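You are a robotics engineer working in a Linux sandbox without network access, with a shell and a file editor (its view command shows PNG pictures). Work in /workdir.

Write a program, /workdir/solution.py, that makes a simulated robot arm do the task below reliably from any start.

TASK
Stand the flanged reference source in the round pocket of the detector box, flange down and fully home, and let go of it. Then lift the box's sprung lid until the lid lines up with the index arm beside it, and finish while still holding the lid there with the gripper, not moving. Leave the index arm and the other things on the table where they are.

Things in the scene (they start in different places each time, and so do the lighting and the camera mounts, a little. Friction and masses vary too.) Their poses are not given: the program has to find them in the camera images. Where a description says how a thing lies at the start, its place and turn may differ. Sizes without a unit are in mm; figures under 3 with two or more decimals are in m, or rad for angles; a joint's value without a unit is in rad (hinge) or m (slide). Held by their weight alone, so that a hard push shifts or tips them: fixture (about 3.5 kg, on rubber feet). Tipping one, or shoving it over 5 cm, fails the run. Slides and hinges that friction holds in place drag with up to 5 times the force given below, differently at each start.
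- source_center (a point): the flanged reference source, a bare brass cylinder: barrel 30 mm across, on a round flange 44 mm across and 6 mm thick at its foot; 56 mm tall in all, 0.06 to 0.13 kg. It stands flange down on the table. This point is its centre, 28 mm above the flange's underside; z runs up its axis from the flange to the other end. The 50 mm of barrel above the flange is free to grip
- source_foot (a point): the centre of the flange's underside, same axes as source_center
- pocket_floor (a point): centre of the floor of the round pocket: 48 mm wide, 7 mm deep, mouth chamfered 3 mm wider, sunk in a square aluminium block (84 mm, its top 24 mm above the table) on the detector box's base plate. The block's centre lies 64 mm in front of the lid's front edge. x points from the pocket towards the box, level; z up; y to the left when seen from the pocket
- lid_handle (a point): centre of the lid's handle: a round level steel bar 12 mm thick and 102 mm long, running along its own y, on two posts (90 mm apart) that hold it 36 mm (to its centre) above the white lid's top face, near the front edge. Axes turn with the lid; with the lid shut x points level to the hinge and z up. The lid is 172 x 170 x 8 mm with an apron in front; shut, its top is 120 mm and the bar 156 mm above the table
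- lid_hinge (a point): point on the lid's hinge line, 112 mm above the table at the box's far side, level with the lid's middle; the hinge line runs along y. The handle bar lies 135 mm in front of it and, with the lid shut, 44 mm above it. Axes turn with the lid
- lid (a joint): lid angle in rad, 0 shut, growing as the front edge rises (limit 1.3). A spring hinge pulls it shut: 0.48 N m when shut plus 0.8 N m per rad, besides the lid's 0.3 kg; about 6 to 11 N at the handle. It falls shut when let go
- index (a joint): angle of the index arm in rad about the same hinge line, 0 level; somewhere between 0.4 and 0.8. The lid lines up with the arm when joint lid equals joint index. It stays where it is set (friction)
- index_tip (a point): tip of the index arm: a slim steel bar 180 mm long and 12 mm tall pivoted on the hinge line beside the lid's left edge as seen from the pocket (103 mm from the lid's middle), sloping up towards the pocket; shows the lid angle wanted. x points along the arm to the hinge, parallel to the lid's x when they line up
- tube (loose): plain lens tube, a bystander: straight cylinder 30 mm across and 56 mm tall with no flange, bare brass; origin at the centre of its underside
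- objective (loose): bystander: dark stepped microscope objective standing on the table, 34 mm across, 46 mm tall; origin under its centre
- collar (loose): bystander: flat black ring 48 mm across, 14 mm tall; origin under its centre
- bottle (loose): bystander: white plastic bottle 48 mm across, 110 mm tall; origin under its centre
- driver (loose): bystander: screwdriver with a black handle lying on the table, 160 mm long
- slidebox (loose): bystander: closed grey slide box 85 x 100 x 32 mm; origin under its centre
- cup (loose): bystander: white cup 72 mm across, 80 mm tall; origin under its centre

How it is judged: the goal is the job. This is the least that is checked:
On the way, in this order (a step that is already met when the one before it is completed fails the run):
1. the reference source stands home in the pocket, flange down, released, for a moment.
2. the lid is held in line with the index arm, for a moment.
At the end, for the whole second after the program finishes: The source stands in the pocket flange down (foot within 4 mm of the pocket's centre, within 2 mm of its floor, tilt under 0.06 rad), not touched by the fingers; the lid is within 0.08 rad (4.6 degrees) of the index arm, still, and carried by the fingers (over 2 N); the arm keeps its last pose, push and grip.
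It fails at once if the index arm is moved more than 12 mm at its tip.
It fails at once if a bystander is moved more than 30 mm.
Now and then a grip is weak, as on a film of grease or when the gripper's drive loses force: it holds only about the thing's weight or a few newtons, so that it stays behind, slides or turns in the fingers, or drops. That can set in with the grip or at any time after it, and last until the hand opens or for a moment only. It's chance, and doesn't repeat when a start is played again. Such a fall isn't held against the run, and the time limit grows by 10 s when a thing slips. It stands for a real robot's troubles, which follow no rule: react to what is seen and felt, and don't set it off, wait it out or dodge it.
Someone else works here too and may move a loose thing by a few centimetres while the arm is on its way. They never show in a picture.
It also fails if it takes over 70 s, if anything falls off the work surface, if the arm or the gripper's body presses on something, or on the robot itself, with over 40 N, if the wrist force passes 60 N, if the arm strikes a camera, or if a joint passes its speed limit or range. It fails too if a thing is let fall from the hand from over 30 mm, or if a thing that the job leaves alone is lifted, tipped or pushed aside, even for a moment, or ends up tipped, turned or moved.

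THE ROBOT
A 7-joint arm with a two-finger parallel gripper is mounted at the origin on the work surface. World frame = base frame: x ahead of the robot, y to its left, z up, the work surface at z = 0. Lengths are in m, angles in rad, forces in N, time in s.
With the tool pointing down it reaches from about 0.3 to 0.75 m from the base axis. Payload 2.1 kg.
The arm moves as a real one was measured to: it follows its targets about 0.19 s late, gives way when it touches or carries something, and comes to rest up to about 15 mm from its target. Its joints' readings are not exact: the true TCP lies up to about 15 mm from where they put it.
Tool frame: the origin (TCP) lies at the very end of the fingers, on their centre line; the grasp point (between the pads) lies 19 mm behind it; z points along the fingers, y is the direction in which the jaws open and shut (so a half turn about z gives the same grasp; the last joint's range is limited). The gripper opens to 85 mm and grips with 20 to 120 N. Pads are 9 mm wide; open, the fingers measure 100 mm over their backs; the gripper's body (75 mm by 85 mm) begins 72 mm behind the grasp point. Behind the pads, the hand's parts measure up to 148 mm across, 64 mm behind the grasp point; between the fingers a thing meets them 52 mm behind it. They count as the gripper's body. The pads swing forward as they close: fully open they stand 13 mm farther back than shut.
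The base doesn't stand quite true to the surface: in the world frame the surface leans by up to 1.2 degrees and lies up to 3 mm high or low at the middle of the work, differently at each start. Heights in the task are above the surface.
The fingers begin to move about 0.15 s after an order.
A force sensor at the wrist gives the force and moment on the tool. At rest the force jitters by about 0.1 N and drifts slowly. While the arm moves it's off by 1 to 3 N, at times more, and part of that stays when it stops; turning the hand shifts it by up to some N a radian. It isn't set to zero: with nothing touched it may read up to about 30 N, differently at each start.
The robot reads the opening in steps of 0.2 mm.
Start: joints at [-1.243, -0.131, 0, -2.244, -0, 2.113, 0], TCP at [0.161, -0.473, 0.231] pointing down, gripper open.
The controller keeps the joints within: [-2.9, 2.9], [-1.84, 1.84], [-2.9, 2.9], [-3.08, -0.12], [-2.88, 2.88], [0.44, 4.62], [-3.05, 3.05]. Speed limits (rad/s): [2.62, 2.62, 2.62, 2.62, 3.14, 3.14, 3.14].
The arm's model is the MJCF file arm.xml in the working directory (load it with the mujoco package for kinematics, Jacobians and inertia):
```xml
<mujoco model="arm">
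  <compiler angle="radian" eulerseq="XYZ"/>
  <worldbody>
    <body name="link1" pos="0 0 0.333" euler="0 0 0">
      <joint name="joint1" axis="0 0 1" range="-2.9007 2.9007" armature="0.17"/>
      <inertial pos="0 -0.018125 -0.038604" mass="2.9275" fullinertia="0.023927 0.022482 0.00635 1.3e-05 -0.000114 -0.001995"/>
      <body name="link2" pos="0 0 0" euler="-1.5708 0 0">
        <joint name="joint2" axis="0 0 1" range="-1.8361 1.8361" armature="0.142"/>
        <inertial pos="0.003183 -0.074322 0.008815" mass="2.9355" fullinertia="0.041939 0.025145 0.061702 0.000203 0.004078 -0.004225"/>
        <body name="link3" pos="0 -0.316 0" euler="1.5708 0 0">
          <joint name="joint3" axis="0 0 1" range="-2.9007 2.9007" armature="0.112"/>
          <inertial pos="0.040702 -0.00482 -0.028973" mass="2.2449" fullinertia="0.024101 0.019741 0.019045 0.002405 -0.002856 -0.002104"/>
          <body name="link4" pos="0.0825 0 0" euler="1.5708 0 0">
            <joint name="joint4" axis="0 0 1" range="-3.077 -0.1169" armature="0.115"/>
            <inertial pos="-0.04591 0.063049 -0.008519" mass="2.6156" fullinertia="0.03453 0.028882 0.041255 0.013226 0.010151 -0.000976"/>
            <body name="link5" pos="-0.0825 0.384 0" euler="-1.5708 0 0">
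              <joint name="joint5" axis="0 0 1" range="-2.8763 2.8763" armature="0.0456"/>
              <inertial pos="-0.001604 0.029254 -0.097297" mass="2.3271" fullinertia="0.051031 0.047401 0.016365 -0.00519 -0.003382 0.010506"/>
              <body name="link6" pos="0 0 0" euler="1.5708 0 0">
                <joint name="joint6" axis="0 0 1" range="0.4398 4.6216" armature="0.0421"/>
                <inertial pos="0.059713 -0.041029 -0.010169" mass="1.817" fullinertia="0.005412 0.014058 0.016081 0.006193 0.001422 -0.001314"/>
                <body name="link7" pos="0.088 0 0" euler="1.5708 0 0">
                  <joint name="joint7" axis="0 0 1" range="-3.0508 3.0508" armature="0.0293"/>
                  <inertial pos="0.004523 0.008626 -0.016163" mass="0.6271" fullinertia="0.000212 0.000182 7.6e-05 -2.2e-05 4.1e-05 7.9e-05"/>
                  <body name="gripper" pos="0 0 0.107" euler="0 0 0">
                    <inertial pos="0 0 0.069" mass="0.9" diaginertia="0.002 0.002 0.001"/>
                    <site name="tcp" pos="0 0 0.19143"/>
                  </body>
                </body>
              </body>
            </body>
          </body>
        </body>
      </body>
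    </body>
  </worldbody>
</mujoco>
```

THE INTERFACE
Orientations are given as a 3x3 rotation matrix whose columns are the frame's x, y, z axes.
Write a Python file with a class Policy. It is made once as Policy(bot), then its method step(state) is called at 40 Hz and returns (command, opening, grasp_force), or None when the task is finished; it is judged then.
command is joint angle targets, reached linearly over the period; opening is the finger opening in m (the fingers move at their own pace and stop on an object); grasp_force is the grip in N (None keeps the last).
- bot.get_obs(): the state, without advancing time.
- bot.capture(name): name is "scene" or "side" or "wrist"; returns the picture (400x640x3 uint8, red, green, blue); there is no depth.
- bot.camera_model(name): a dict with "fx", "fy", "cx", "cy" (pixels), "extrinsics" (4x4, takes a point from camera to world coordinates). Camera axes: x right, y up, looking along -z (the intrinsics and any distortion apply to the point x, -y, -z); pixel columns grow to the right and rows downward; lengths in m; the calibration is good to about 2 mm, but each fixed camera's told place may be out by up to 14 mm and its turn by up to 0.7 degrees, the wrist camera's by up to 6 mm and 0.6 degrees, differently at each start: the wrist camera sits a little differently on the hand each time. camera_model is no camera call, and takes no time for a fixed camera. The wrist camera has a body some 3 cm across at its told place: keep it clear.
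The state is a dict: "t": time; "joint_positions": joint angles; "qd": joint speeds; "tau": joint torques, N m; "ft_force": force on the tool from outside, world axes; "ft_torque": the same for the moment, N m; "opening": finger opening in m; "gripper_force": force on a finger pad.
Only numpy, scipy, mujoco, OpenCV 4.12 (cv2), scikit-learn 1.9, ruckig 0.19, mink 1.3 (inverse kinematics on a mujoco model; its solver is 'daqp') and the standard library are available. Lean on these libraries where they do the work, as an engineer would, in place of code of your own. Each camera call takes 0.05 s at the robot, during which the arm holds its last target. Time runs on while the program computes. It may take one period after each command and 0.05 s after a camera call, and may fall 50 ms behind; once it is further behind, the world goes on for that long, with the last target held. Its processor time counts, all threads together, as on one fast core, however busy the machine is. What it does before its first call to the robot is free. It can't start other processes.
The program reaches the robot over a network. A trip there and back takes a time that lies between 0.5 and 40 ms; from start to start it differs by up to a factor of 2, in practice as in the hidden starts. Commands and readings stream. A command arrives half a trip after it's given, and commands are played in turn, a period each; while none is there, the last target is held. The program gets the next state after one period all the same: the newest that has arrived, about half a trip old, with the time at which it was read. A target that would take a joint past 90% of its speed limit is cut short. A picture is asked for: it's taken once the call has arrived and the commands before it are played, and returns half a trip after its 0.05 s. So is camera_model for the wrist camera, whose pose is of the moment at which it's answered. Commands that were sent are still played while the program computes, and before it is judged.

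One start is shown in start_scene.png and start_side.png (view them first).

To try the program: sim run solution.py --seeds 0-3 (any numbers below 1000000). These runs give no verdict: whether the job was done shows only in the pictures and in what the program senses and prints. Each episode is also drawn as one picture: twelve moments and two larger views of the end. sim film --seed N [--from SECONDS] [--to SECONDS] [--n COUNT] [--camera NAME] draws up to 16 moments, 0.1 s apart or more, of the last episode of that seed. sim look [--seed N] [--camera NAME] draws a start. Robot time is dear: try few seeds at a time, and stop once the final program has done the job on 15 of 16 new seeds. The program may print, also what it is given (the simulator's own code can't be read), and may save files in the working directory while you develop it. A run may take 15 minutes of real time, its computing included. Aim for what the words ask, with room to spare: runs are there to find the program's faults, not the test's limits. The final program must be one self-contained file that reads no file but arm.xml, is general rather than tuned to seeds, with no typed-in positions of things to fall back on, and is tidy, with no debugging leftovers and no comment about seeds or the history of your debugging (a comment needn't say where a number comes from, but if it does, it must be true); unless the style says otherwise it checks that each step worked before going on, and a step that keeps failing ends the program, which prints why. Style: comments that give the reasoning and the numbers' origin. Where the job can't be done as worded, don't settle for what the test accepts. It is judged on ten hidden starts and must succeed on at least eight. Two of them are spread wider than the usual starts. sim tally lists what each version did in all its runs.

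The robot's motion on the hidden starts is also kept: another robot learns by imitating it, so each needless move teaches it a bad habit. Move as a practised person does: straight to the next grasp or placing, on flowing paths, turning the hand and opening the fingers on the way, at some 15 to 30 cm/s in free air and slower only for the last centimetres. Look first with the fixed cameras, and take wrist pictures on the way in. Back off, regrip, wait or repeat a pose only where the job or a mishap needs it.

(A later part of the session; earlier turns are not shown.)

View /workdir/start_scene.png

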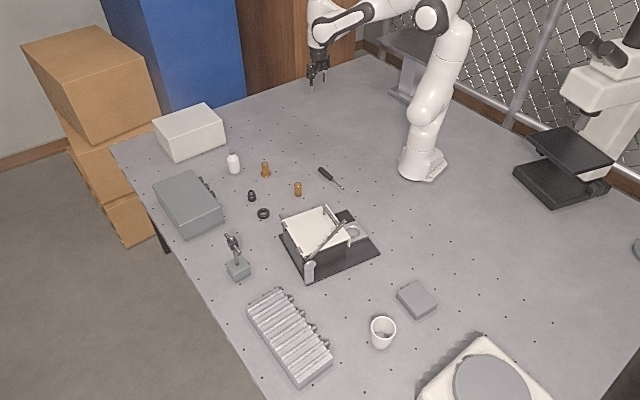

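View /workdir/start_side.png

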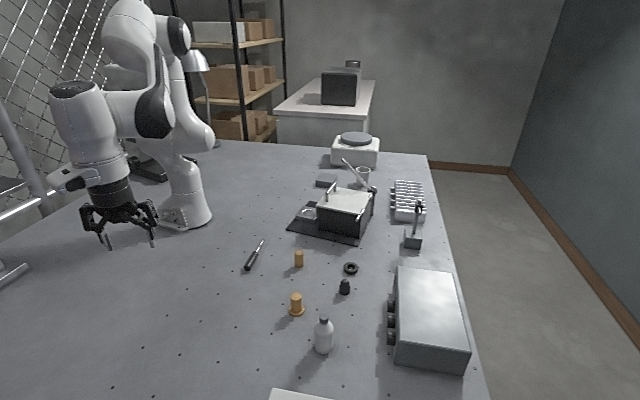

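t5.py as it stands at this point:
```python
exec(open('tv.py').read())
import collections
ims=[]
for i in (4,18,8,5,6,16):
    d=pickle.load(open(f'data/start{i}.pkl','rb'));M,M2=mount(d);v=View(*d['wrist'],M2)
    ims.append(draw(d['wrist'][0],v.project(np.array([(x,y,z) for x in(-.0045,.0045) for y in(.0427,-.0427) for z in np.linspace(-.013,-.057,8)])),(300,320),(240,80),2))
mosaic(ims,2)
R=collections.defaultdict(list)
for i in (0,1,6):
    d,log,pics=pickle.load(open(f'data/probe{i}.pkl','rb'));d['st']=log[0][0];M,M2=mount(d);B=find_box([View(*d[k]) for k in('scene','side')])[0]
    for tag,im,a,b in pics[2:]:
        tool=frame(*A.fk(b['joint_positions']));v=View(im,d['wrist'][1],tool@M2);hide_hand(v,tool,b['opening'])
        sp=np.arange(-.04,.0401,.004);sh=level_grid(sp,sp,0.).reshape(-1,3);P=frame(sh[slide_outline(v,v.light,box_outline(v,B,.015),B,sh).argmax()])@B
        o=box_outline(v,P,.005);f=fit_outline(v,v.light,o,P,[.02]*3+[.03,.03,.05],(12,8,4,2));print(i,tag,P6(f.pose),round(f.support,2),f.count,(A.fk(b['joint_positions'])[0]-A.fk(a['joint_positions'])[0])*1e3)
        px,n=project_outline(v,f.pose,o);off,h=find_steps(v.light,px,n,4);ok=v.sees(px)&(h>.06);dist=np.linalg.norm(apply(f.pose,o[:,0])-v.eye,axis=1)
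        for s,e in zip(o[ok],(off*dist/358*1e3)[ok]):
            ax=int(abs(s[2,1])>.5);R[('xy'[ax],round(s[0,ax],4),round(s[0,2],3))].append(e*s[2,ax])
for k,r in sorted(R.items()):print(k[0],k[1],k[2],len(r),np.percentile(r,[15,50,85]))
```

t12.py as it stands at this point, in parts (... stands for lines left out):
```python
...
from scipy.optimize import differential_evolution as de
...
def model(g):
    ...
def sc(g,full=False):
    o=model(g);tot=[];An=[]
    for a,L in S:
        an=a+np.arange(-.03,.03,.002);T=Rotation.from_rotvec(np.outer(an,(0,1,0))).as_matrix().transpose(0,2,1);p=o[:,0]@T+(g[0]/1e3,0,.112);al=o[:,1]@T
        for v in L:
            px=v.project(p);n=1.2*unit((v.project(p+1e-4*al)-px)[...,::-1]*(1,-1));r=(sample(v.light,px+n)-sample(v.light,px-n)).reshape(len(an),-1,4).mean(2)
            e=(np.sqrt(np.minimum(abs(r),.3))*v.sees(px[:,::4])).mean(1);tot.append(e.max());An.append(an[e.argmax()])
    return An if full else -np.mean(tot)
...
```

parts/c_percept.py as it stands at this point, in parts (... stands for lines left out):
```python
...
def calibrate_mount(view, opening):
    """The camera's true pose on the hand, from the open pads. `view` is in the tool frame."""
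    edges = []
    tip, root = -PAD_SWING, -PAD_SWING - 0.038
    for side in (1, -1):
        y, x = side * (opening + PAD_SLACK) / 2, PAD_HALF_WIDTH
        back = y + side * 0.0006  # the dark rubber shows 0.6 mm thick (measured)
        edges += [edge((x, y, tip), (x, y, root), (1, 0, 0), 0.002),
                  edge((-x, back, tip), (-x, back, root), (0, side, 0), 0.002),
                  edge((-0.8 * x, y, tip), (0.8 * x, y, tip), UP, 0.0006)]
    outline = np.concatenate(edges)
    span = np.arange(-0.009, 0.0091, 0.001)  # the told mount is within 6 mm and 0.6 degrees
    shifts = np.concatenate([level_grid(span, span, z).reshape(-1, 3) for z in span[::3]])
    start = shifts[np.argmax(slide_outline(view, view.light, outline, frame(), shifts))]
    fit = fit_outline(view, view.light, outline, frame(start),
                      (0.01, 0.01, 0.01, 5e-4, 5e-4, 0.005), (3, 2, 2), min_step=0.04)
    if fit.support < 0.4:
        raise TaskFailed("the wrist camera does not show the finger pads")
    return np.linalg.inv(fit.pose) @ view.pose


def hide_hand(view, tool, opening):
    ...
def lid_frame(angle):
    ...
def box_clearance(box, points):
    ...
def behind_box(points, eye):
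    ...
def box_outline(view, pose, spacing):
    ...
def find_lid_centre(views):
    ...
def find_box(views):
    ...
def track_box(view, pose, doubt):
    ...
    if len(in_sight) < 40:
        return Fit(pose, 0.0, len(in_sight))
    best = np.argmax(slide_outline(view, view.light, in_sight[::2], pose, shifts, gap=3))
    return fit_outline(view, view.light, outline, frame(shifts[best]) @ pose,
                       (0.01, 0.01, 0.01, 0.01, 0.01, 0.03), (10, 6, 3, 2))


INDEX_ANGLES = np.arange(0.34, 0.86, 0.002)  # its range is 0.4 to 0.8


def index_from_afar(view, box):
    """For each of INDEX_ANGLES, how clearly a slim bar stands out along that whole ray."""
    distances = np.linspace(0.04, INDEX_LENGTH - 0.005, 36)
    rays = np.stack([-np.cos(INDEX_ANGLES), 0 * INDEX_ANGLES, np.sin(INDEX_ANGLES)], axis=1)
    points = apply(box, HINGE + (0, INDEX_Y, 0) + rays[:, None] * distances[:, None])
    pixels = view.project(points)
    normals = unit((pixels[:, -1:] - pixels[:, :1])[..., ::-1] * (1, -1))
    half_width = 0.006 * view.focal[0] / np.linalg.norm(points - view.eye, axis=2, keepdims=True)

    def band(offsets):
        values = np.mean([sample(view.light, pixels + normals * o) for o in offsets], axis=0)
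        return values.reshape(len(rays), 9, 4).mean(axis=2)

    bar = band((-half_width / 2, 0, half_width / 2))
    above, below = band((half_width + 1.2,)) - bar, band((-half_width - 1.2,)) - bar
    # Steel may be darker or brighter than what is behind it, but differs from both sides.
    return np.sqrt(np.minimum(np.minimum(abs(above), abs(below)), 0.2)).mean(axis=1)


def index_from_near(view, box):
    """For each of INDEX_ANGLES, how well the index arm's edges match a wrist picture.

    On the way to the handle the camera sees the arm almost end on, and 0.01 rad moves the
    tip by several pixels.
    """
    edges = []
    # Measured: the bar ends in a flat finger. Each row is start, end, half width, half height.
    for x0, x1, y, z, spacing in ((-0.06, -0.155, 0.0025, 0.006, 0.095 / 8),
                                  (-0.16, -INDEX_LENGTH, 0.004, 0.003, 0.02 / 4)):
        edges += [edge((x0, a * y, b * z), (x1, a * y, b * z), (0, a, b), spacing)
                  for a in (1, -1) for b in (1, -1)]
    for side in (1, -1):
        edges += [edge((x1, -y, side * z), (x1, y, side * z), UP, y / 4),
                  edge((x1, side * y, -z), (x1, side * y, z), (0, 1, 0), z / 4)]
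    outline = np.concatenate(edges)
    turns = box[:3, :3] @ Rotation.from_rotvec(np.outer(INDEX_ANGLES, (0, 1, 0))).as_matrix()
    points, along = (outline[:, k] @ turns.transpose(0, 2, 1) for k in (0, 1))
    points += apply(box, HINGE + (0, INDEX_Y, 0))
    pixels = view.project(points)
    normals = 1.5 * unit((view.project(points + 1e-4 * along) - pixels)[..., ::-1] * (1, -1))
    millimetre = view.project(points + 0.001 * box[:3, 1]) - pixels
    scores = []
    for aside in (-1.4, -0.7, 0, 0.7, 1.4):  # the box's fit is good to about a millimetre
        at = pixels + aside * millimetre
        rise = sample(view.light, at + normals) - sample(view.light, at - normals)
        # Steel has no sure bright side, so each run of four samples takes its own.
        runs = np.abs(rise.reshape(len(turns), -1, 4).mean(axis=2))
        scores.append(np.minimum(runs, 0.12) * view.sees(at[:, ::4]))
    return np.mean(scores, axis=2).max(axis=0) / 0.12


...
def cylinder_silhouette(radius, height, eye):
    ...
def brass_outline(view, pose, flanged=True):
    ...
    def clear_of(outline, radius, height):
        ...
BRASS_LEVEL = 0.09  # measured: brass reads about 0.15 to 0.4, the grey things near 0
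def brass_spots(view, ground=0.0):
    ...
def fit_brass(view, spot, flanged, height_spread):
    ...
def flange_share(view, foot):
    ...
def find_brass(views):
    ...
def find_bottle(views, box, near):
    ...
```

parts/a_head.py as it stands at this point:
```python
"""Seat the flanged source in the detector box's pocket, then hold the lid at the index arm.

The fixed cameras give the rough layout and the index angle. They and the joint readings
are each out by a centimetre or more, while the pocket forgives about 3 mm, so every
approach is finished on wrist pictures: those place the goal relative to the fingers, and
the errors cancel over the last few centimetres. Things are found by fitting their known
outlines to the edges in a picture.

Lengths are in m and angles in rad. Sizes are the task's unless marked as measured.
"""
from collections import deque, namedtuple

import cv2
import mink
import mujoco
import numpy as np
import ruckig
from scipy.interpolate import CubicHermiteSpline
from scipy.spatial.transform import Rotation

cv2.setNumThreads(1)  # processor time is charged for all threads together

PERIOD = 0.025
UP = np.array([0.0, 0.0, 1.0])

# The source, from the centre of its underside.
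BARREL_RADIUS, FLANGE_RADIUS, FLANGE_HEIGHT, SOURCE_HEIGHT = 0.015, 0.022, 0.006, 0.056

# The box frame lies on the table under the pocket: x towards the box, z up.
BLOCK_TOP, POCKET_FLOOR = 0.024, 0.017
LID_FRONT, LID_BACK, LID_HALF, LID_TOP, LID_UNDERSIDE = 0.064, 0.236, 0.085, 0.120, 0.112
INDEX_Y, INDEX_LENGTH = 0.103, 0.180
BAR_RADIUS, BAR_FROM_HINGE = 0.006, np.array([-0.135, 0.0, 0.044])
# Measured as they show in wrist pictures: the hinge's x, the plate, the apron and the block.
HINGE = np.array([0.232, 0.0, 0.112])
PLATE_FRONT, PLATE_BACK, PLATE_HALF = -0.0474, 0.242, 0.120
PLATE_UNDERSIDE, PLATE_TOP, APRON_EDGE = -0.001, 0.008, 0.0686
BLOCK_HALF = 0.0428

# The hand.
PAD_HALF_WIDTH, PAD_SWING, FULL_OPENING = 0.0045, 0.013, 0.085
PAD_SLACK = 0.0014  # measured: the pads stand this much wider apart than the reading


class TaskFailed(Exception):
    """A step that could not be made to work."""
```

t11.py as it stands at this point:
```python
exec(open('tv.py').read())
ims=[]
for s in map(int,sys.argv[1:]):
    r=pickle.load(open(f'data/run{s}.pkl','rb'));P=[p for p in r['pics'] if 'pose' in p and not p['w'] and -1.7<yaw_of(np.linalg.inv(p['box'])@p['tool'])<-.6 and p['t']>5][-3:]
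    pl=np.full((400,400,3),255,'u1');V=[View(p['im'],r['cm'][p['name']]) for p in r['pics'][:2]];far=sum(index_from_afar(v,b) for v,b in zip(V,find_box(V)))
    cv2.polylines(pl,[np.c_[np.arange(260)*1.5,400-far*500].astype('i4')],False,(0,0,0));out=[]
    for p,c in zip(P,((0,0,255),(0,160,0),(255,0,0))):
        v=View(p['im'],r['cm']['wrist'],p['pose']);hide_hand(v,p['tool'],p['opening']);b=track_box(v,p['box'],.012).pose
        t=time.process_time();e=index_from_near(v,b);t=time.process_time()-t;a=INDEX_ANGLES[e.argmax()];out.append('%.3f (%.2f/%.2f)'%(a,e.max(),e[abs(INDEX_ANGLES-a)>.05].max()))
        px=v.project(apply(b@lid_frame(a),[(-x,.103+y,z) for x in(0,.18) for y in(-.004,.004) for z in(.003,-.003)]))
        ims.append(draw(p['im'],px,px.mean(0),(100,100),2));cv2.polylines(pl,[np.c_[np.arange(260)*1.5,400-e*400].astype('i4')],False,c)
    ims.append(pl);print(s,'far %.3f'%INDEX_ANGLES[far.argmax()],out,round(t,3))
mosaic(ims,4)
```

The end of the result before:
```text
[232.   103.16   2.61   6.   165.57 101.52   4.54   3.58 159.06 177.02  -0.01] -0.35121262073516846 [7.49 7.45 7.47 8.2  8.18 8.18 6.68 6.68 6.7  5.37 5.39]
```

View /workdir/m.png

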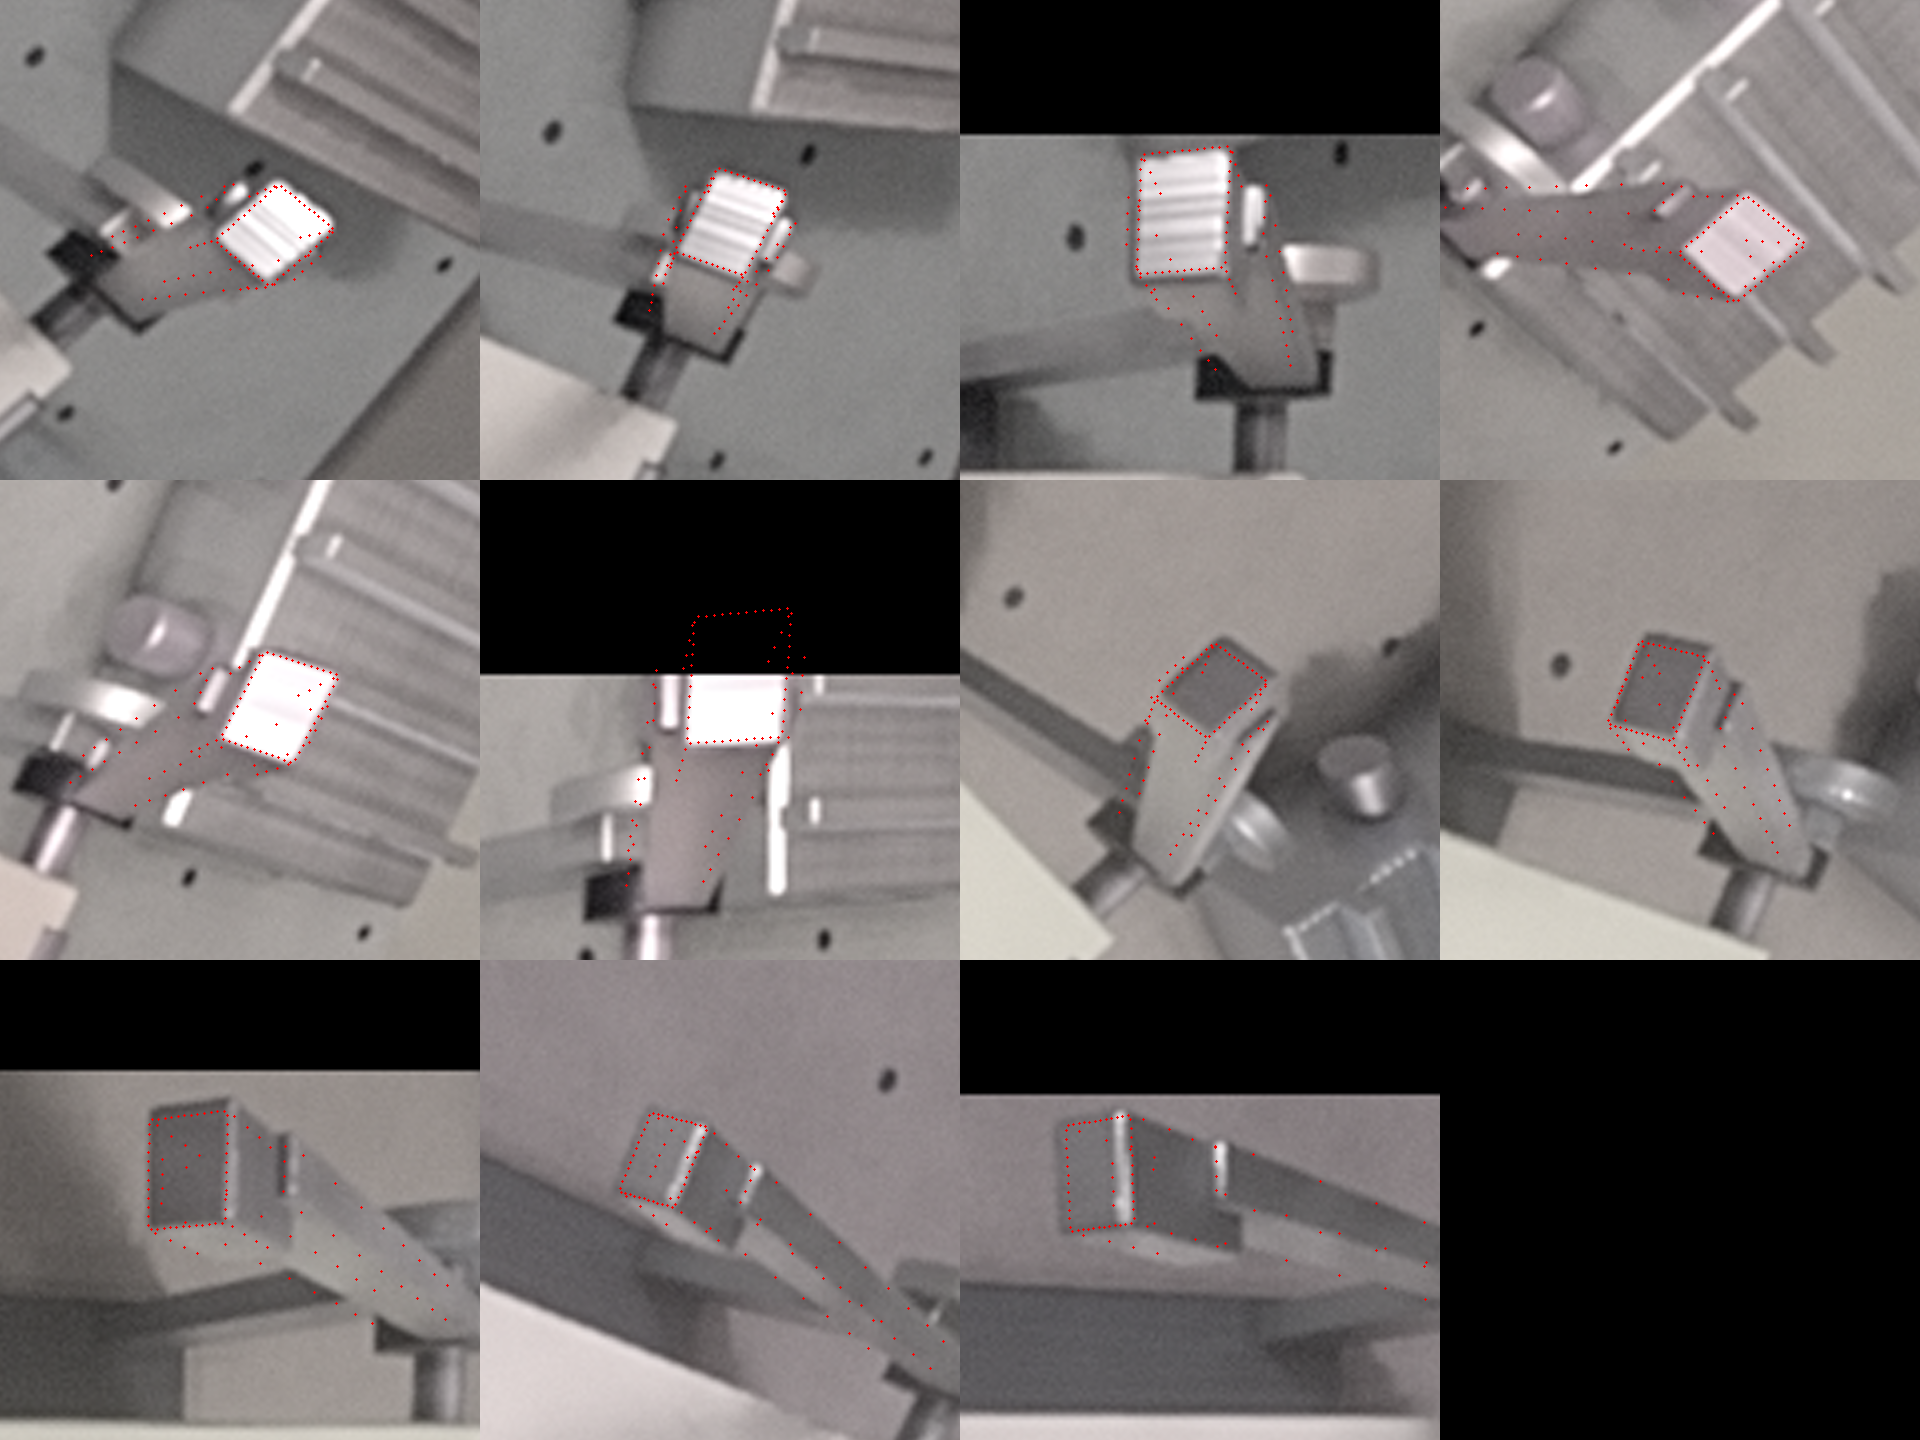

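```bash
cd /workdir; cat > t13.py <<'E'
exec(open('tv.py').read())
ims=[]
for i in (0,6):
    d,log,pics=pickle.load(open(f'data/probe{i}.pkl','rb'));d['st']=log[0][0];M,M2=mount(d);B=find_box([View(*d[k]) for k in('scene','side')])[0]
    for tag,im,a,b in (pics[7],pics[8]):
        tool=frame(*A.fk(b['joint_positions']));v=View(im,d['wrist'][1],tool@M2);hide_hand(v,tool,b['opening']);f=track_box(v,B,.04);f=track_box(v,f.pose,.003);v.pose=np.linalg.inv(f.pose)@v.pose;print(f.support,v.eye*1e3)
        px=v.project(np.array([(x,-.105,.112) for x in(.23,.235,.24)]));ims.append(draw(im,px,px[1]+(0,8),(30,30),8))
        px=v.project(np.array([(x,-.03,.156) for x in(.095,.1,.105)]+[(.064,-.03,.12)]));ims.append(draw(im,px,px[0]+(12,0),(30,30),8))
mosaic(ims,4,'m1.png')
E
python t13.py; sed -i 's/\[(230,232)/[(232,243)/; s/(177,182)/(176,186)/; s/(150,172)/(150,178)/; s/(145,160)/(145,165)/; s/np.arange(-.03,.03,.002)/np.arange(-.05,.01,.002)/' t12.py; python t12.py | head -1
```

View /workdir/m1.png

View /workdir/m.png

```text
0.8557046979865772 [ 104.2  -106.22  456.25]
0.9609929078014184 [-61.84 -78.08 364.89]
0.9139072847682119 [110.25 -98.3  454.37]
0.9581881533101045 [-57.35 -71.76 359.  ]
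[238.57 103.75   2.39   6.   168.62 101.6    4.57   3.57 148.95 181.3    0.  ] -0.37026721239089966 [7.25 7.19 7.23 7.94 7.92 7.92 6.46 6.44 6.46 5.07 5.07]
```

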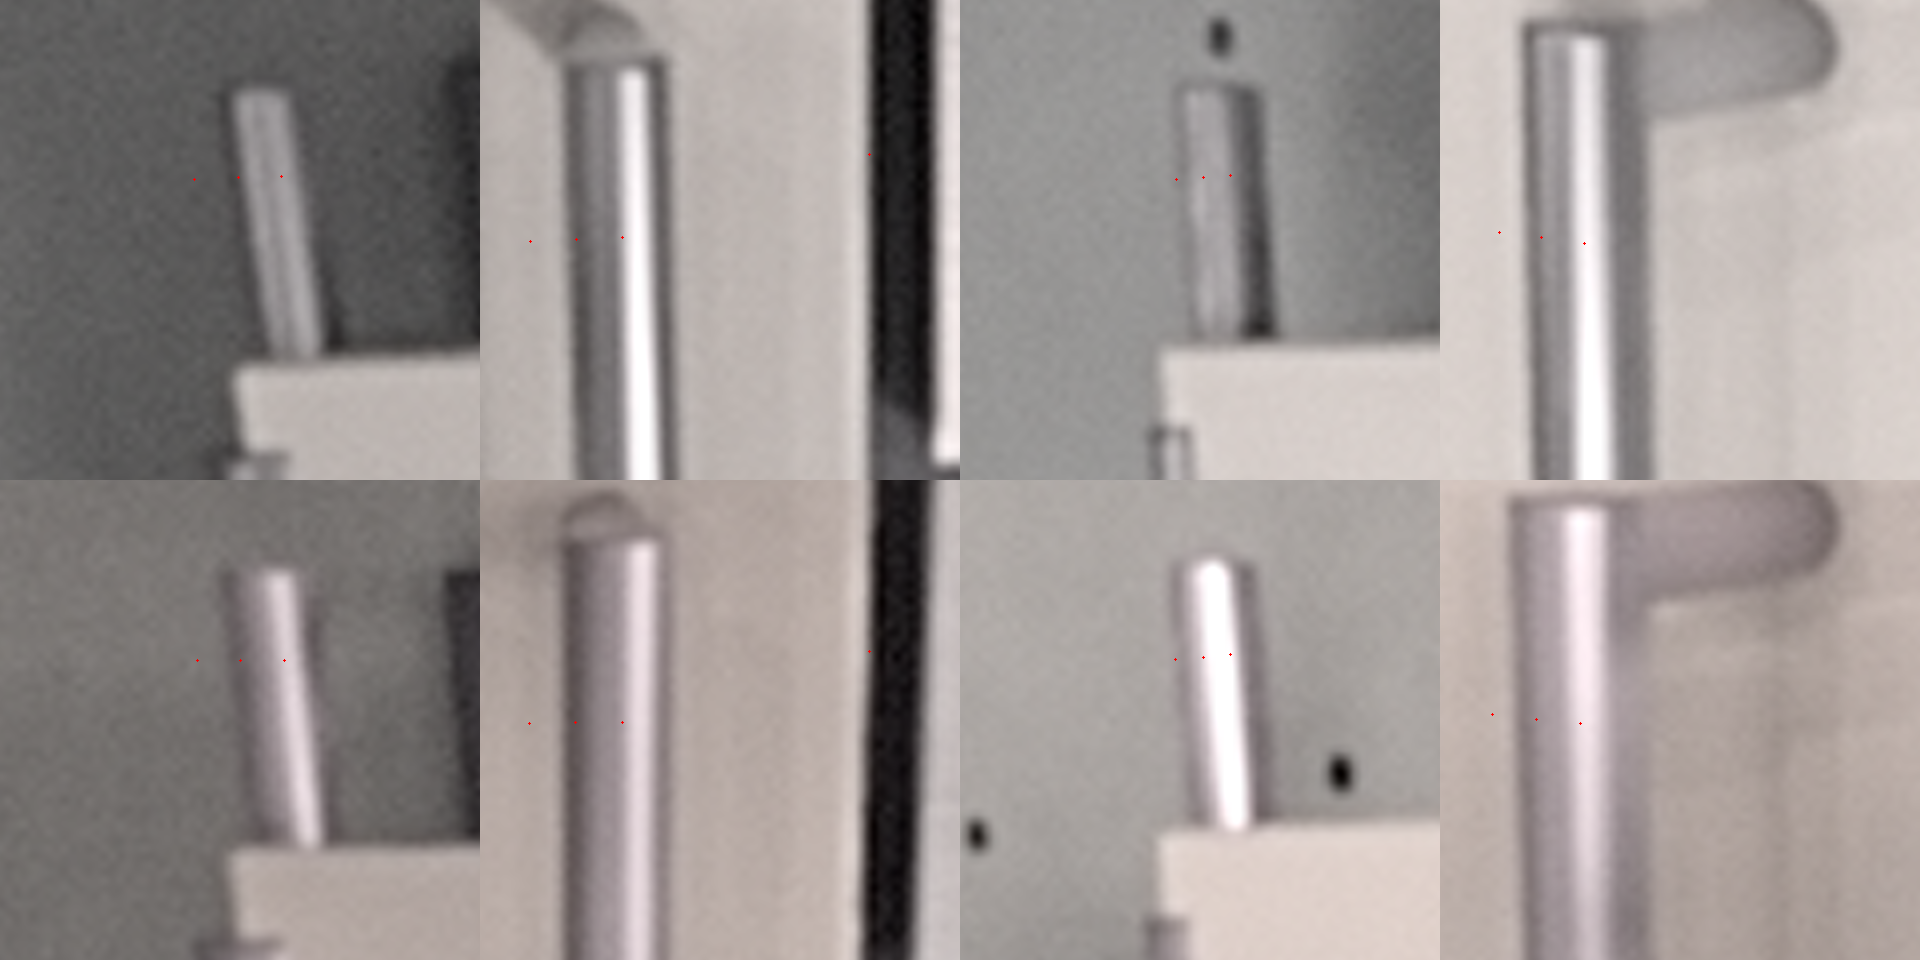

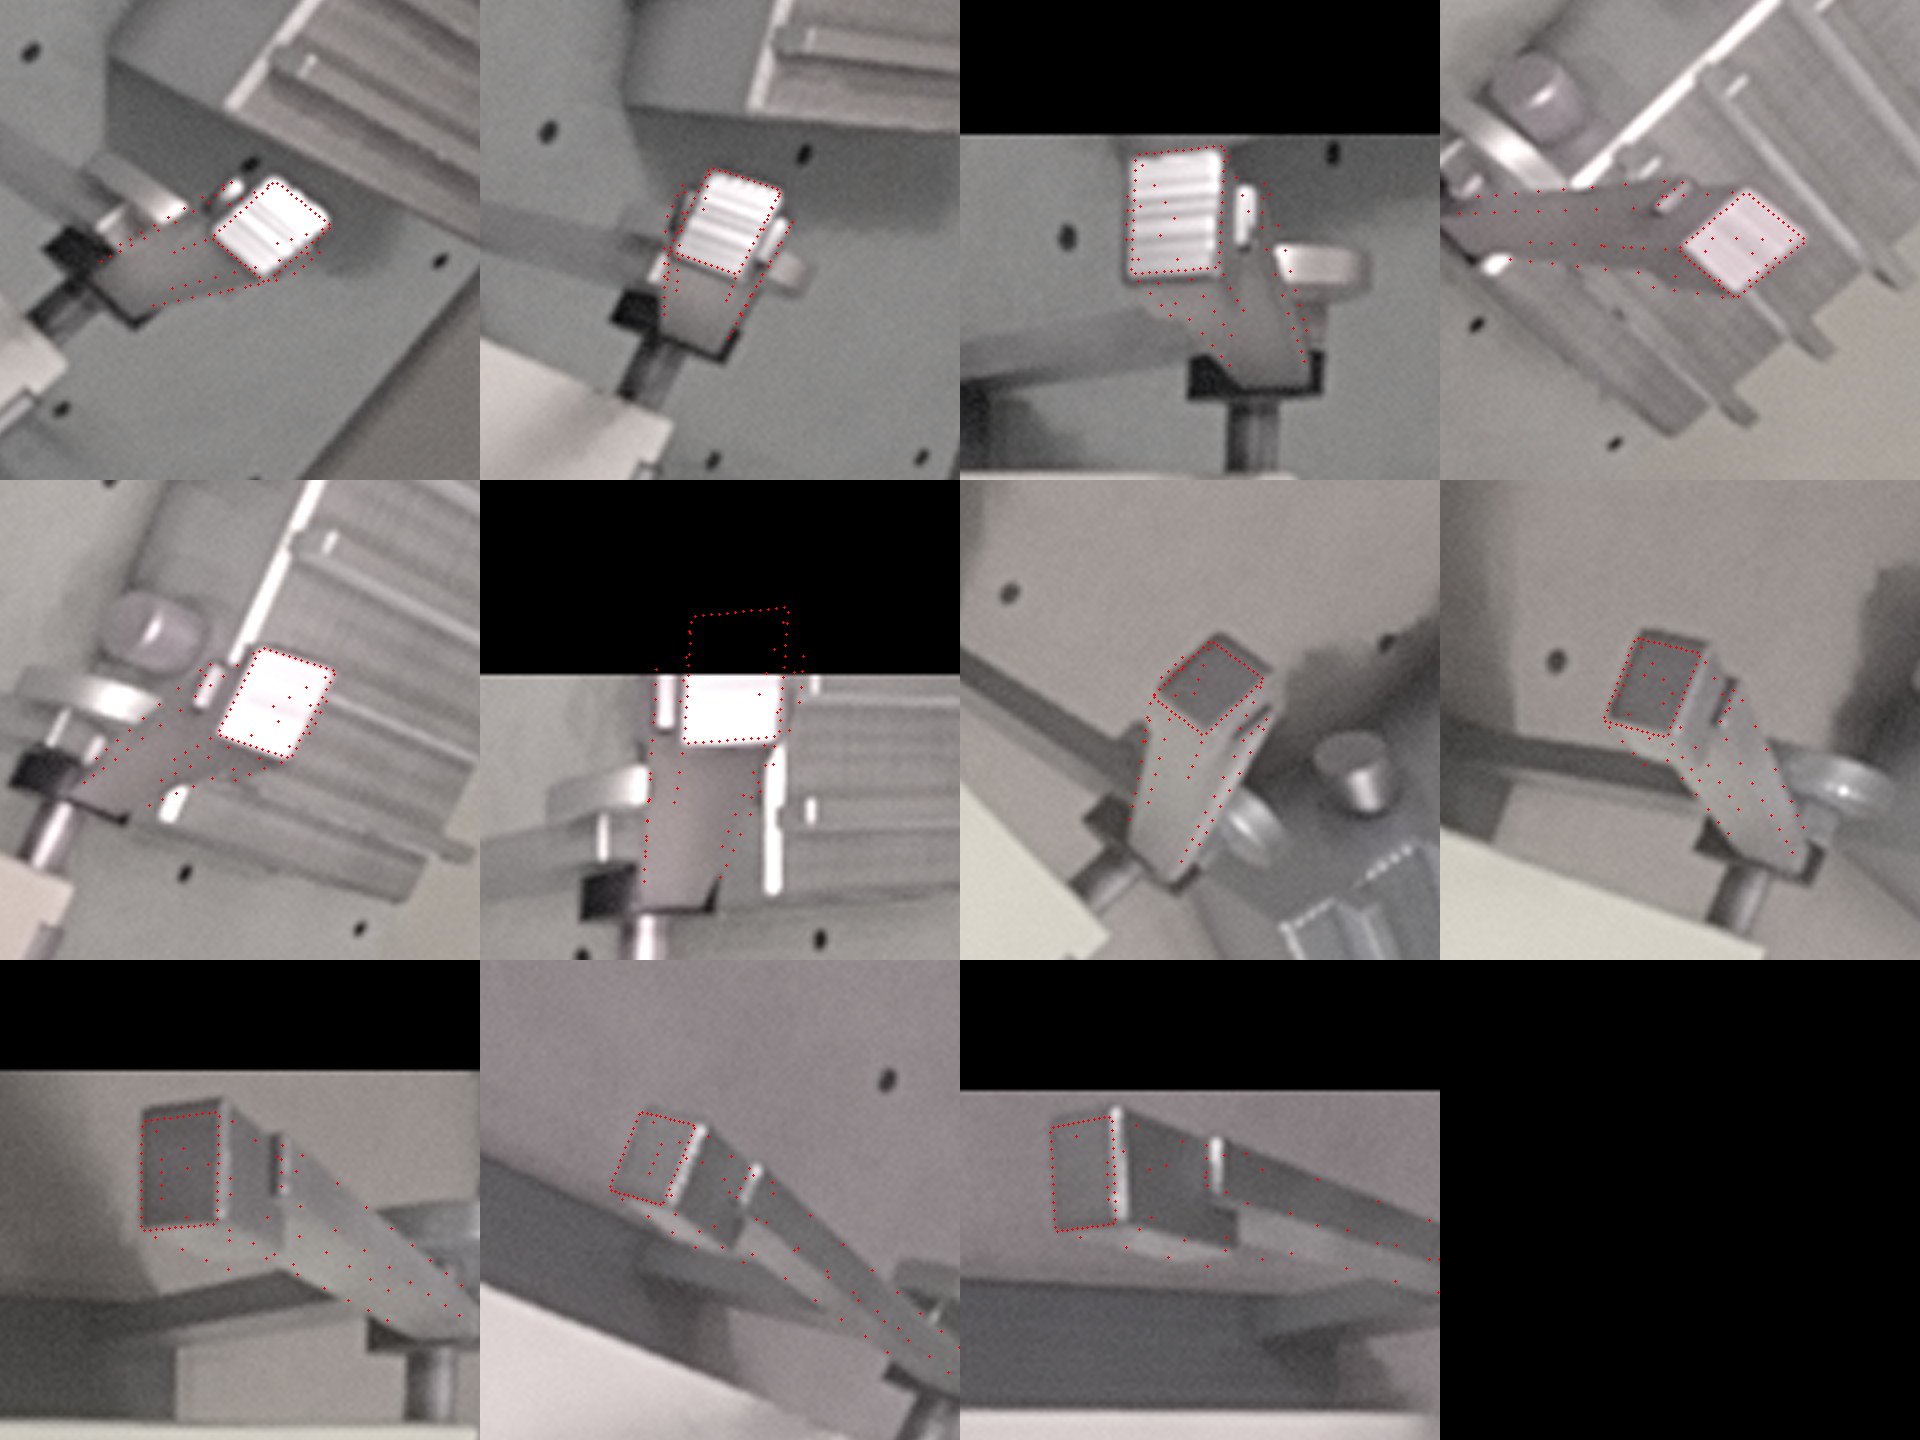

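```bash
cd /workdir; sed -i 's/\[(232,243)/[(231,231.01)/; s/(176,186)/(172,181)/; s/(g\[0\]\/1e3,0,.112);al/(g[0]\/1e3,0,.112)+np.array([[0,0,.004]])@T;al/; s/(145,165)/(150,165)/' t12.py; python t12.py | head -1
sed -i 's/HINGE = np.array(\[0.232/HINGE = np.array([0.231/; /^INDEX_Y/d; s/^BLOCK_HALF = 0.0428/&\nINDEX_ROOT = np.array([0.0, 0.103, 0.004])  # from the hinge; level with the middle of the lid/' parts/a_head.py
python - <<'E'
s=open('parts/c_percept.py').read()
a=s.index("INDEX_ANGLES = ");b=s.index("    pixels = view.project(points)\n    normals = unit((pixels[:, -1:]")
s=s[:a]+'''INDEX_ANGLES = np.arange(0.34, 0.86, 0.002)  # its range is 0.4 to 0.8
INDEX_TURNS = Rotation.from_rotvec(np.outer(INDEX_ANGLES, (0, 1, 0))).as_matrix()


def swept_index(box, points):
    """World positions of points on the index arm, for each of INDEX_ANGLES."""
    return apply(box, HINGE + (points + INDEX_ROOT) @ INDEX_TURNS.transpose(0, 2, 1))


def index_from_afar(view, box):
    """For each of INDEX_ANGLES, how clearly a slim bar stands out there in a fixed view."""
    points = swept_index(box, np.outer(np.linspace(0.04, 0.172, 36), (-1, 0, 0)))
'''+s[b:]
a=s.index("    edges = []\n    # Measured: the bar");b=s.index("    millimetre = ")
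s=s[:a]+'''    edges = []
    # The bar and the flat finger at its end (measured): start, end, y, half width, half height.
    for x0, x1, y, w, h, along, across in ((-0.04, -0.163, 0.0005, 0.0025, 0.006, 8, 0),
                                           (-0.156, -0.176, -0.0013, 0.0047, 0.0036, 4, 12)):
        corners = [(y - w, -h), (y + w, -h), (y + w, h), (y - w, h)]
        for a, b in zip(corners, np.roll(corners, 1, axis=0)):
            edges.append(edge((x0, *a), (x1, *a), UP, (x0 - x1) / along))
            if across:
                edges.append(edge((x1, *a), (x1, *b), UP, np.linalg.norm(a - b) / across))
    outline = np.concatenate(edges)
    points = swept_index(box, outline[:, 0])
    pixels = view.project(points)
    tangents = view.project(swept_index(box, outline[:, 0] + 1e-4 * outline[:, 1])) - pixels
    normals = 1.5 * unit(tangents[..., ::-1] * (1, -1))
'''+s[b:]
open('parts/c_percept.py','w').write(s)
E
python t11.py 0 6 14 1
```

View /workdir/m.png

```text
[231.01 103.43   2.56   5.99 164.75 101.3    4.56   3.55 150.85 177.24   0.  ] -0.36889898777008057 [7.29 7.25 7.27 8.   7.98 8.   6.5  6.5  6.52 5.13 5.15]
Traceback (most recent call last):
  File "/workdir/t11.py", line 5, in <module>
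    pl=np.full((400,400,3),255,'u1');V=[View(p['im'],r['cm'][p['name']]) for p in r['pics'][:2]];far=sum(index_from_afar(v,b) for v,b in zip(V,find_box(V)))
                                                                                                     ~~~^^^^^^^^^^^^^^^^^^^^^^^^^^^^^^^^^^^^^^^^^^^^^^^^^^^^
  File "/workdir/t11.py", line 5, in <genexpr>
    pl=np.full((400,400,3),255,'u1');V=[View(p['im'],r['cm'][p['name']]) for p in r['pics'][:2]];far=sum(index_from_afar(v,b) for v,b in zip(V,find_box(V)))
                                                                                                         ~~~~~~~~~~~~~~~^^^^^
  File "<string>", line 148, in index_from_afar
  File "<string>", line 146, in band
NameError: name 'rays' is not defined
```

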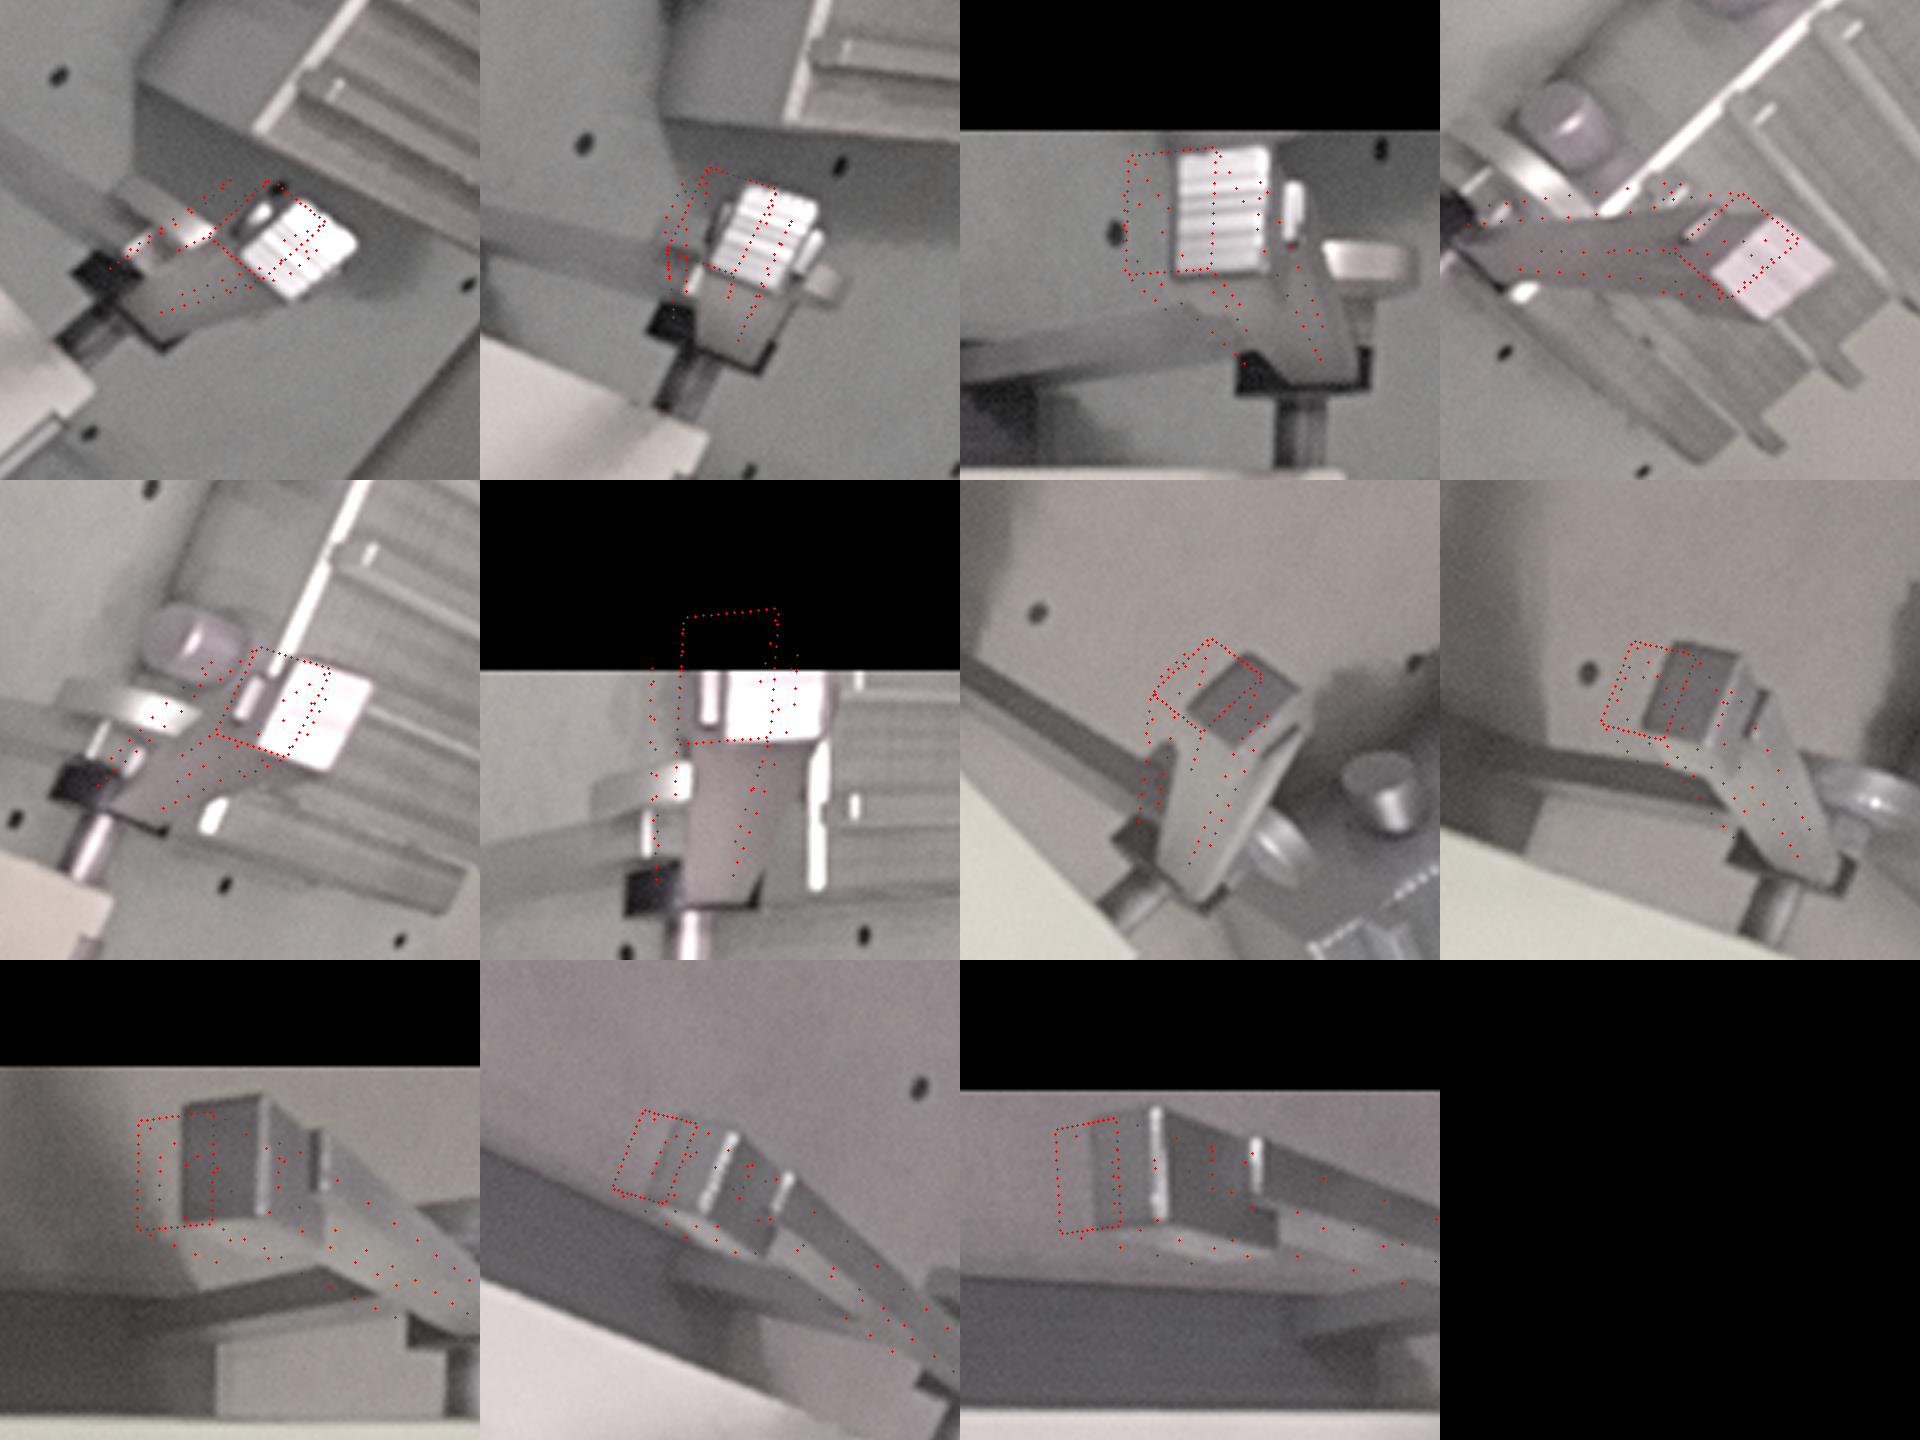

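```bash
cd /workdir; sed -i 's/len(rays), 9, 4/len(points), -1, 4/; s/len(turns), -1, 4/len(points), -1, 4/; s/(-0.156, -0.176, -0.0013, 0.0047/(-0.156, -0.177, -0.0016, 0.0046/' parts/c_percept.py; sed -i 's/(-x,.103+y,z) for x in(0,.18)/(-x,.1014+y,z+.004) for x in(0,.177)/' t11.py; python t11.py 0 6 14 1
```

View /workdir/m.png

```text
0 far 0.738 ['0.730 (0.85/0.64)', '0.726 (0.93/0.53)', '0.728 (0.76/0.53)'] 0.009
6 far 0.798 ['0.802 (0.77/0.70)', '0.802 (0.88/0.65)', '0.800 (0.54/0.38)'] 0.01
14 far 0.580 ['0.646 (0.89/0.62)', '0.652 (0.76/0.57)', '0.654 (0.75/0.58)'] 0.009
1 far 0.512 ['0.558 (0.69/0.55)', '0.514 (0.75/0.54)'] 0.01
```

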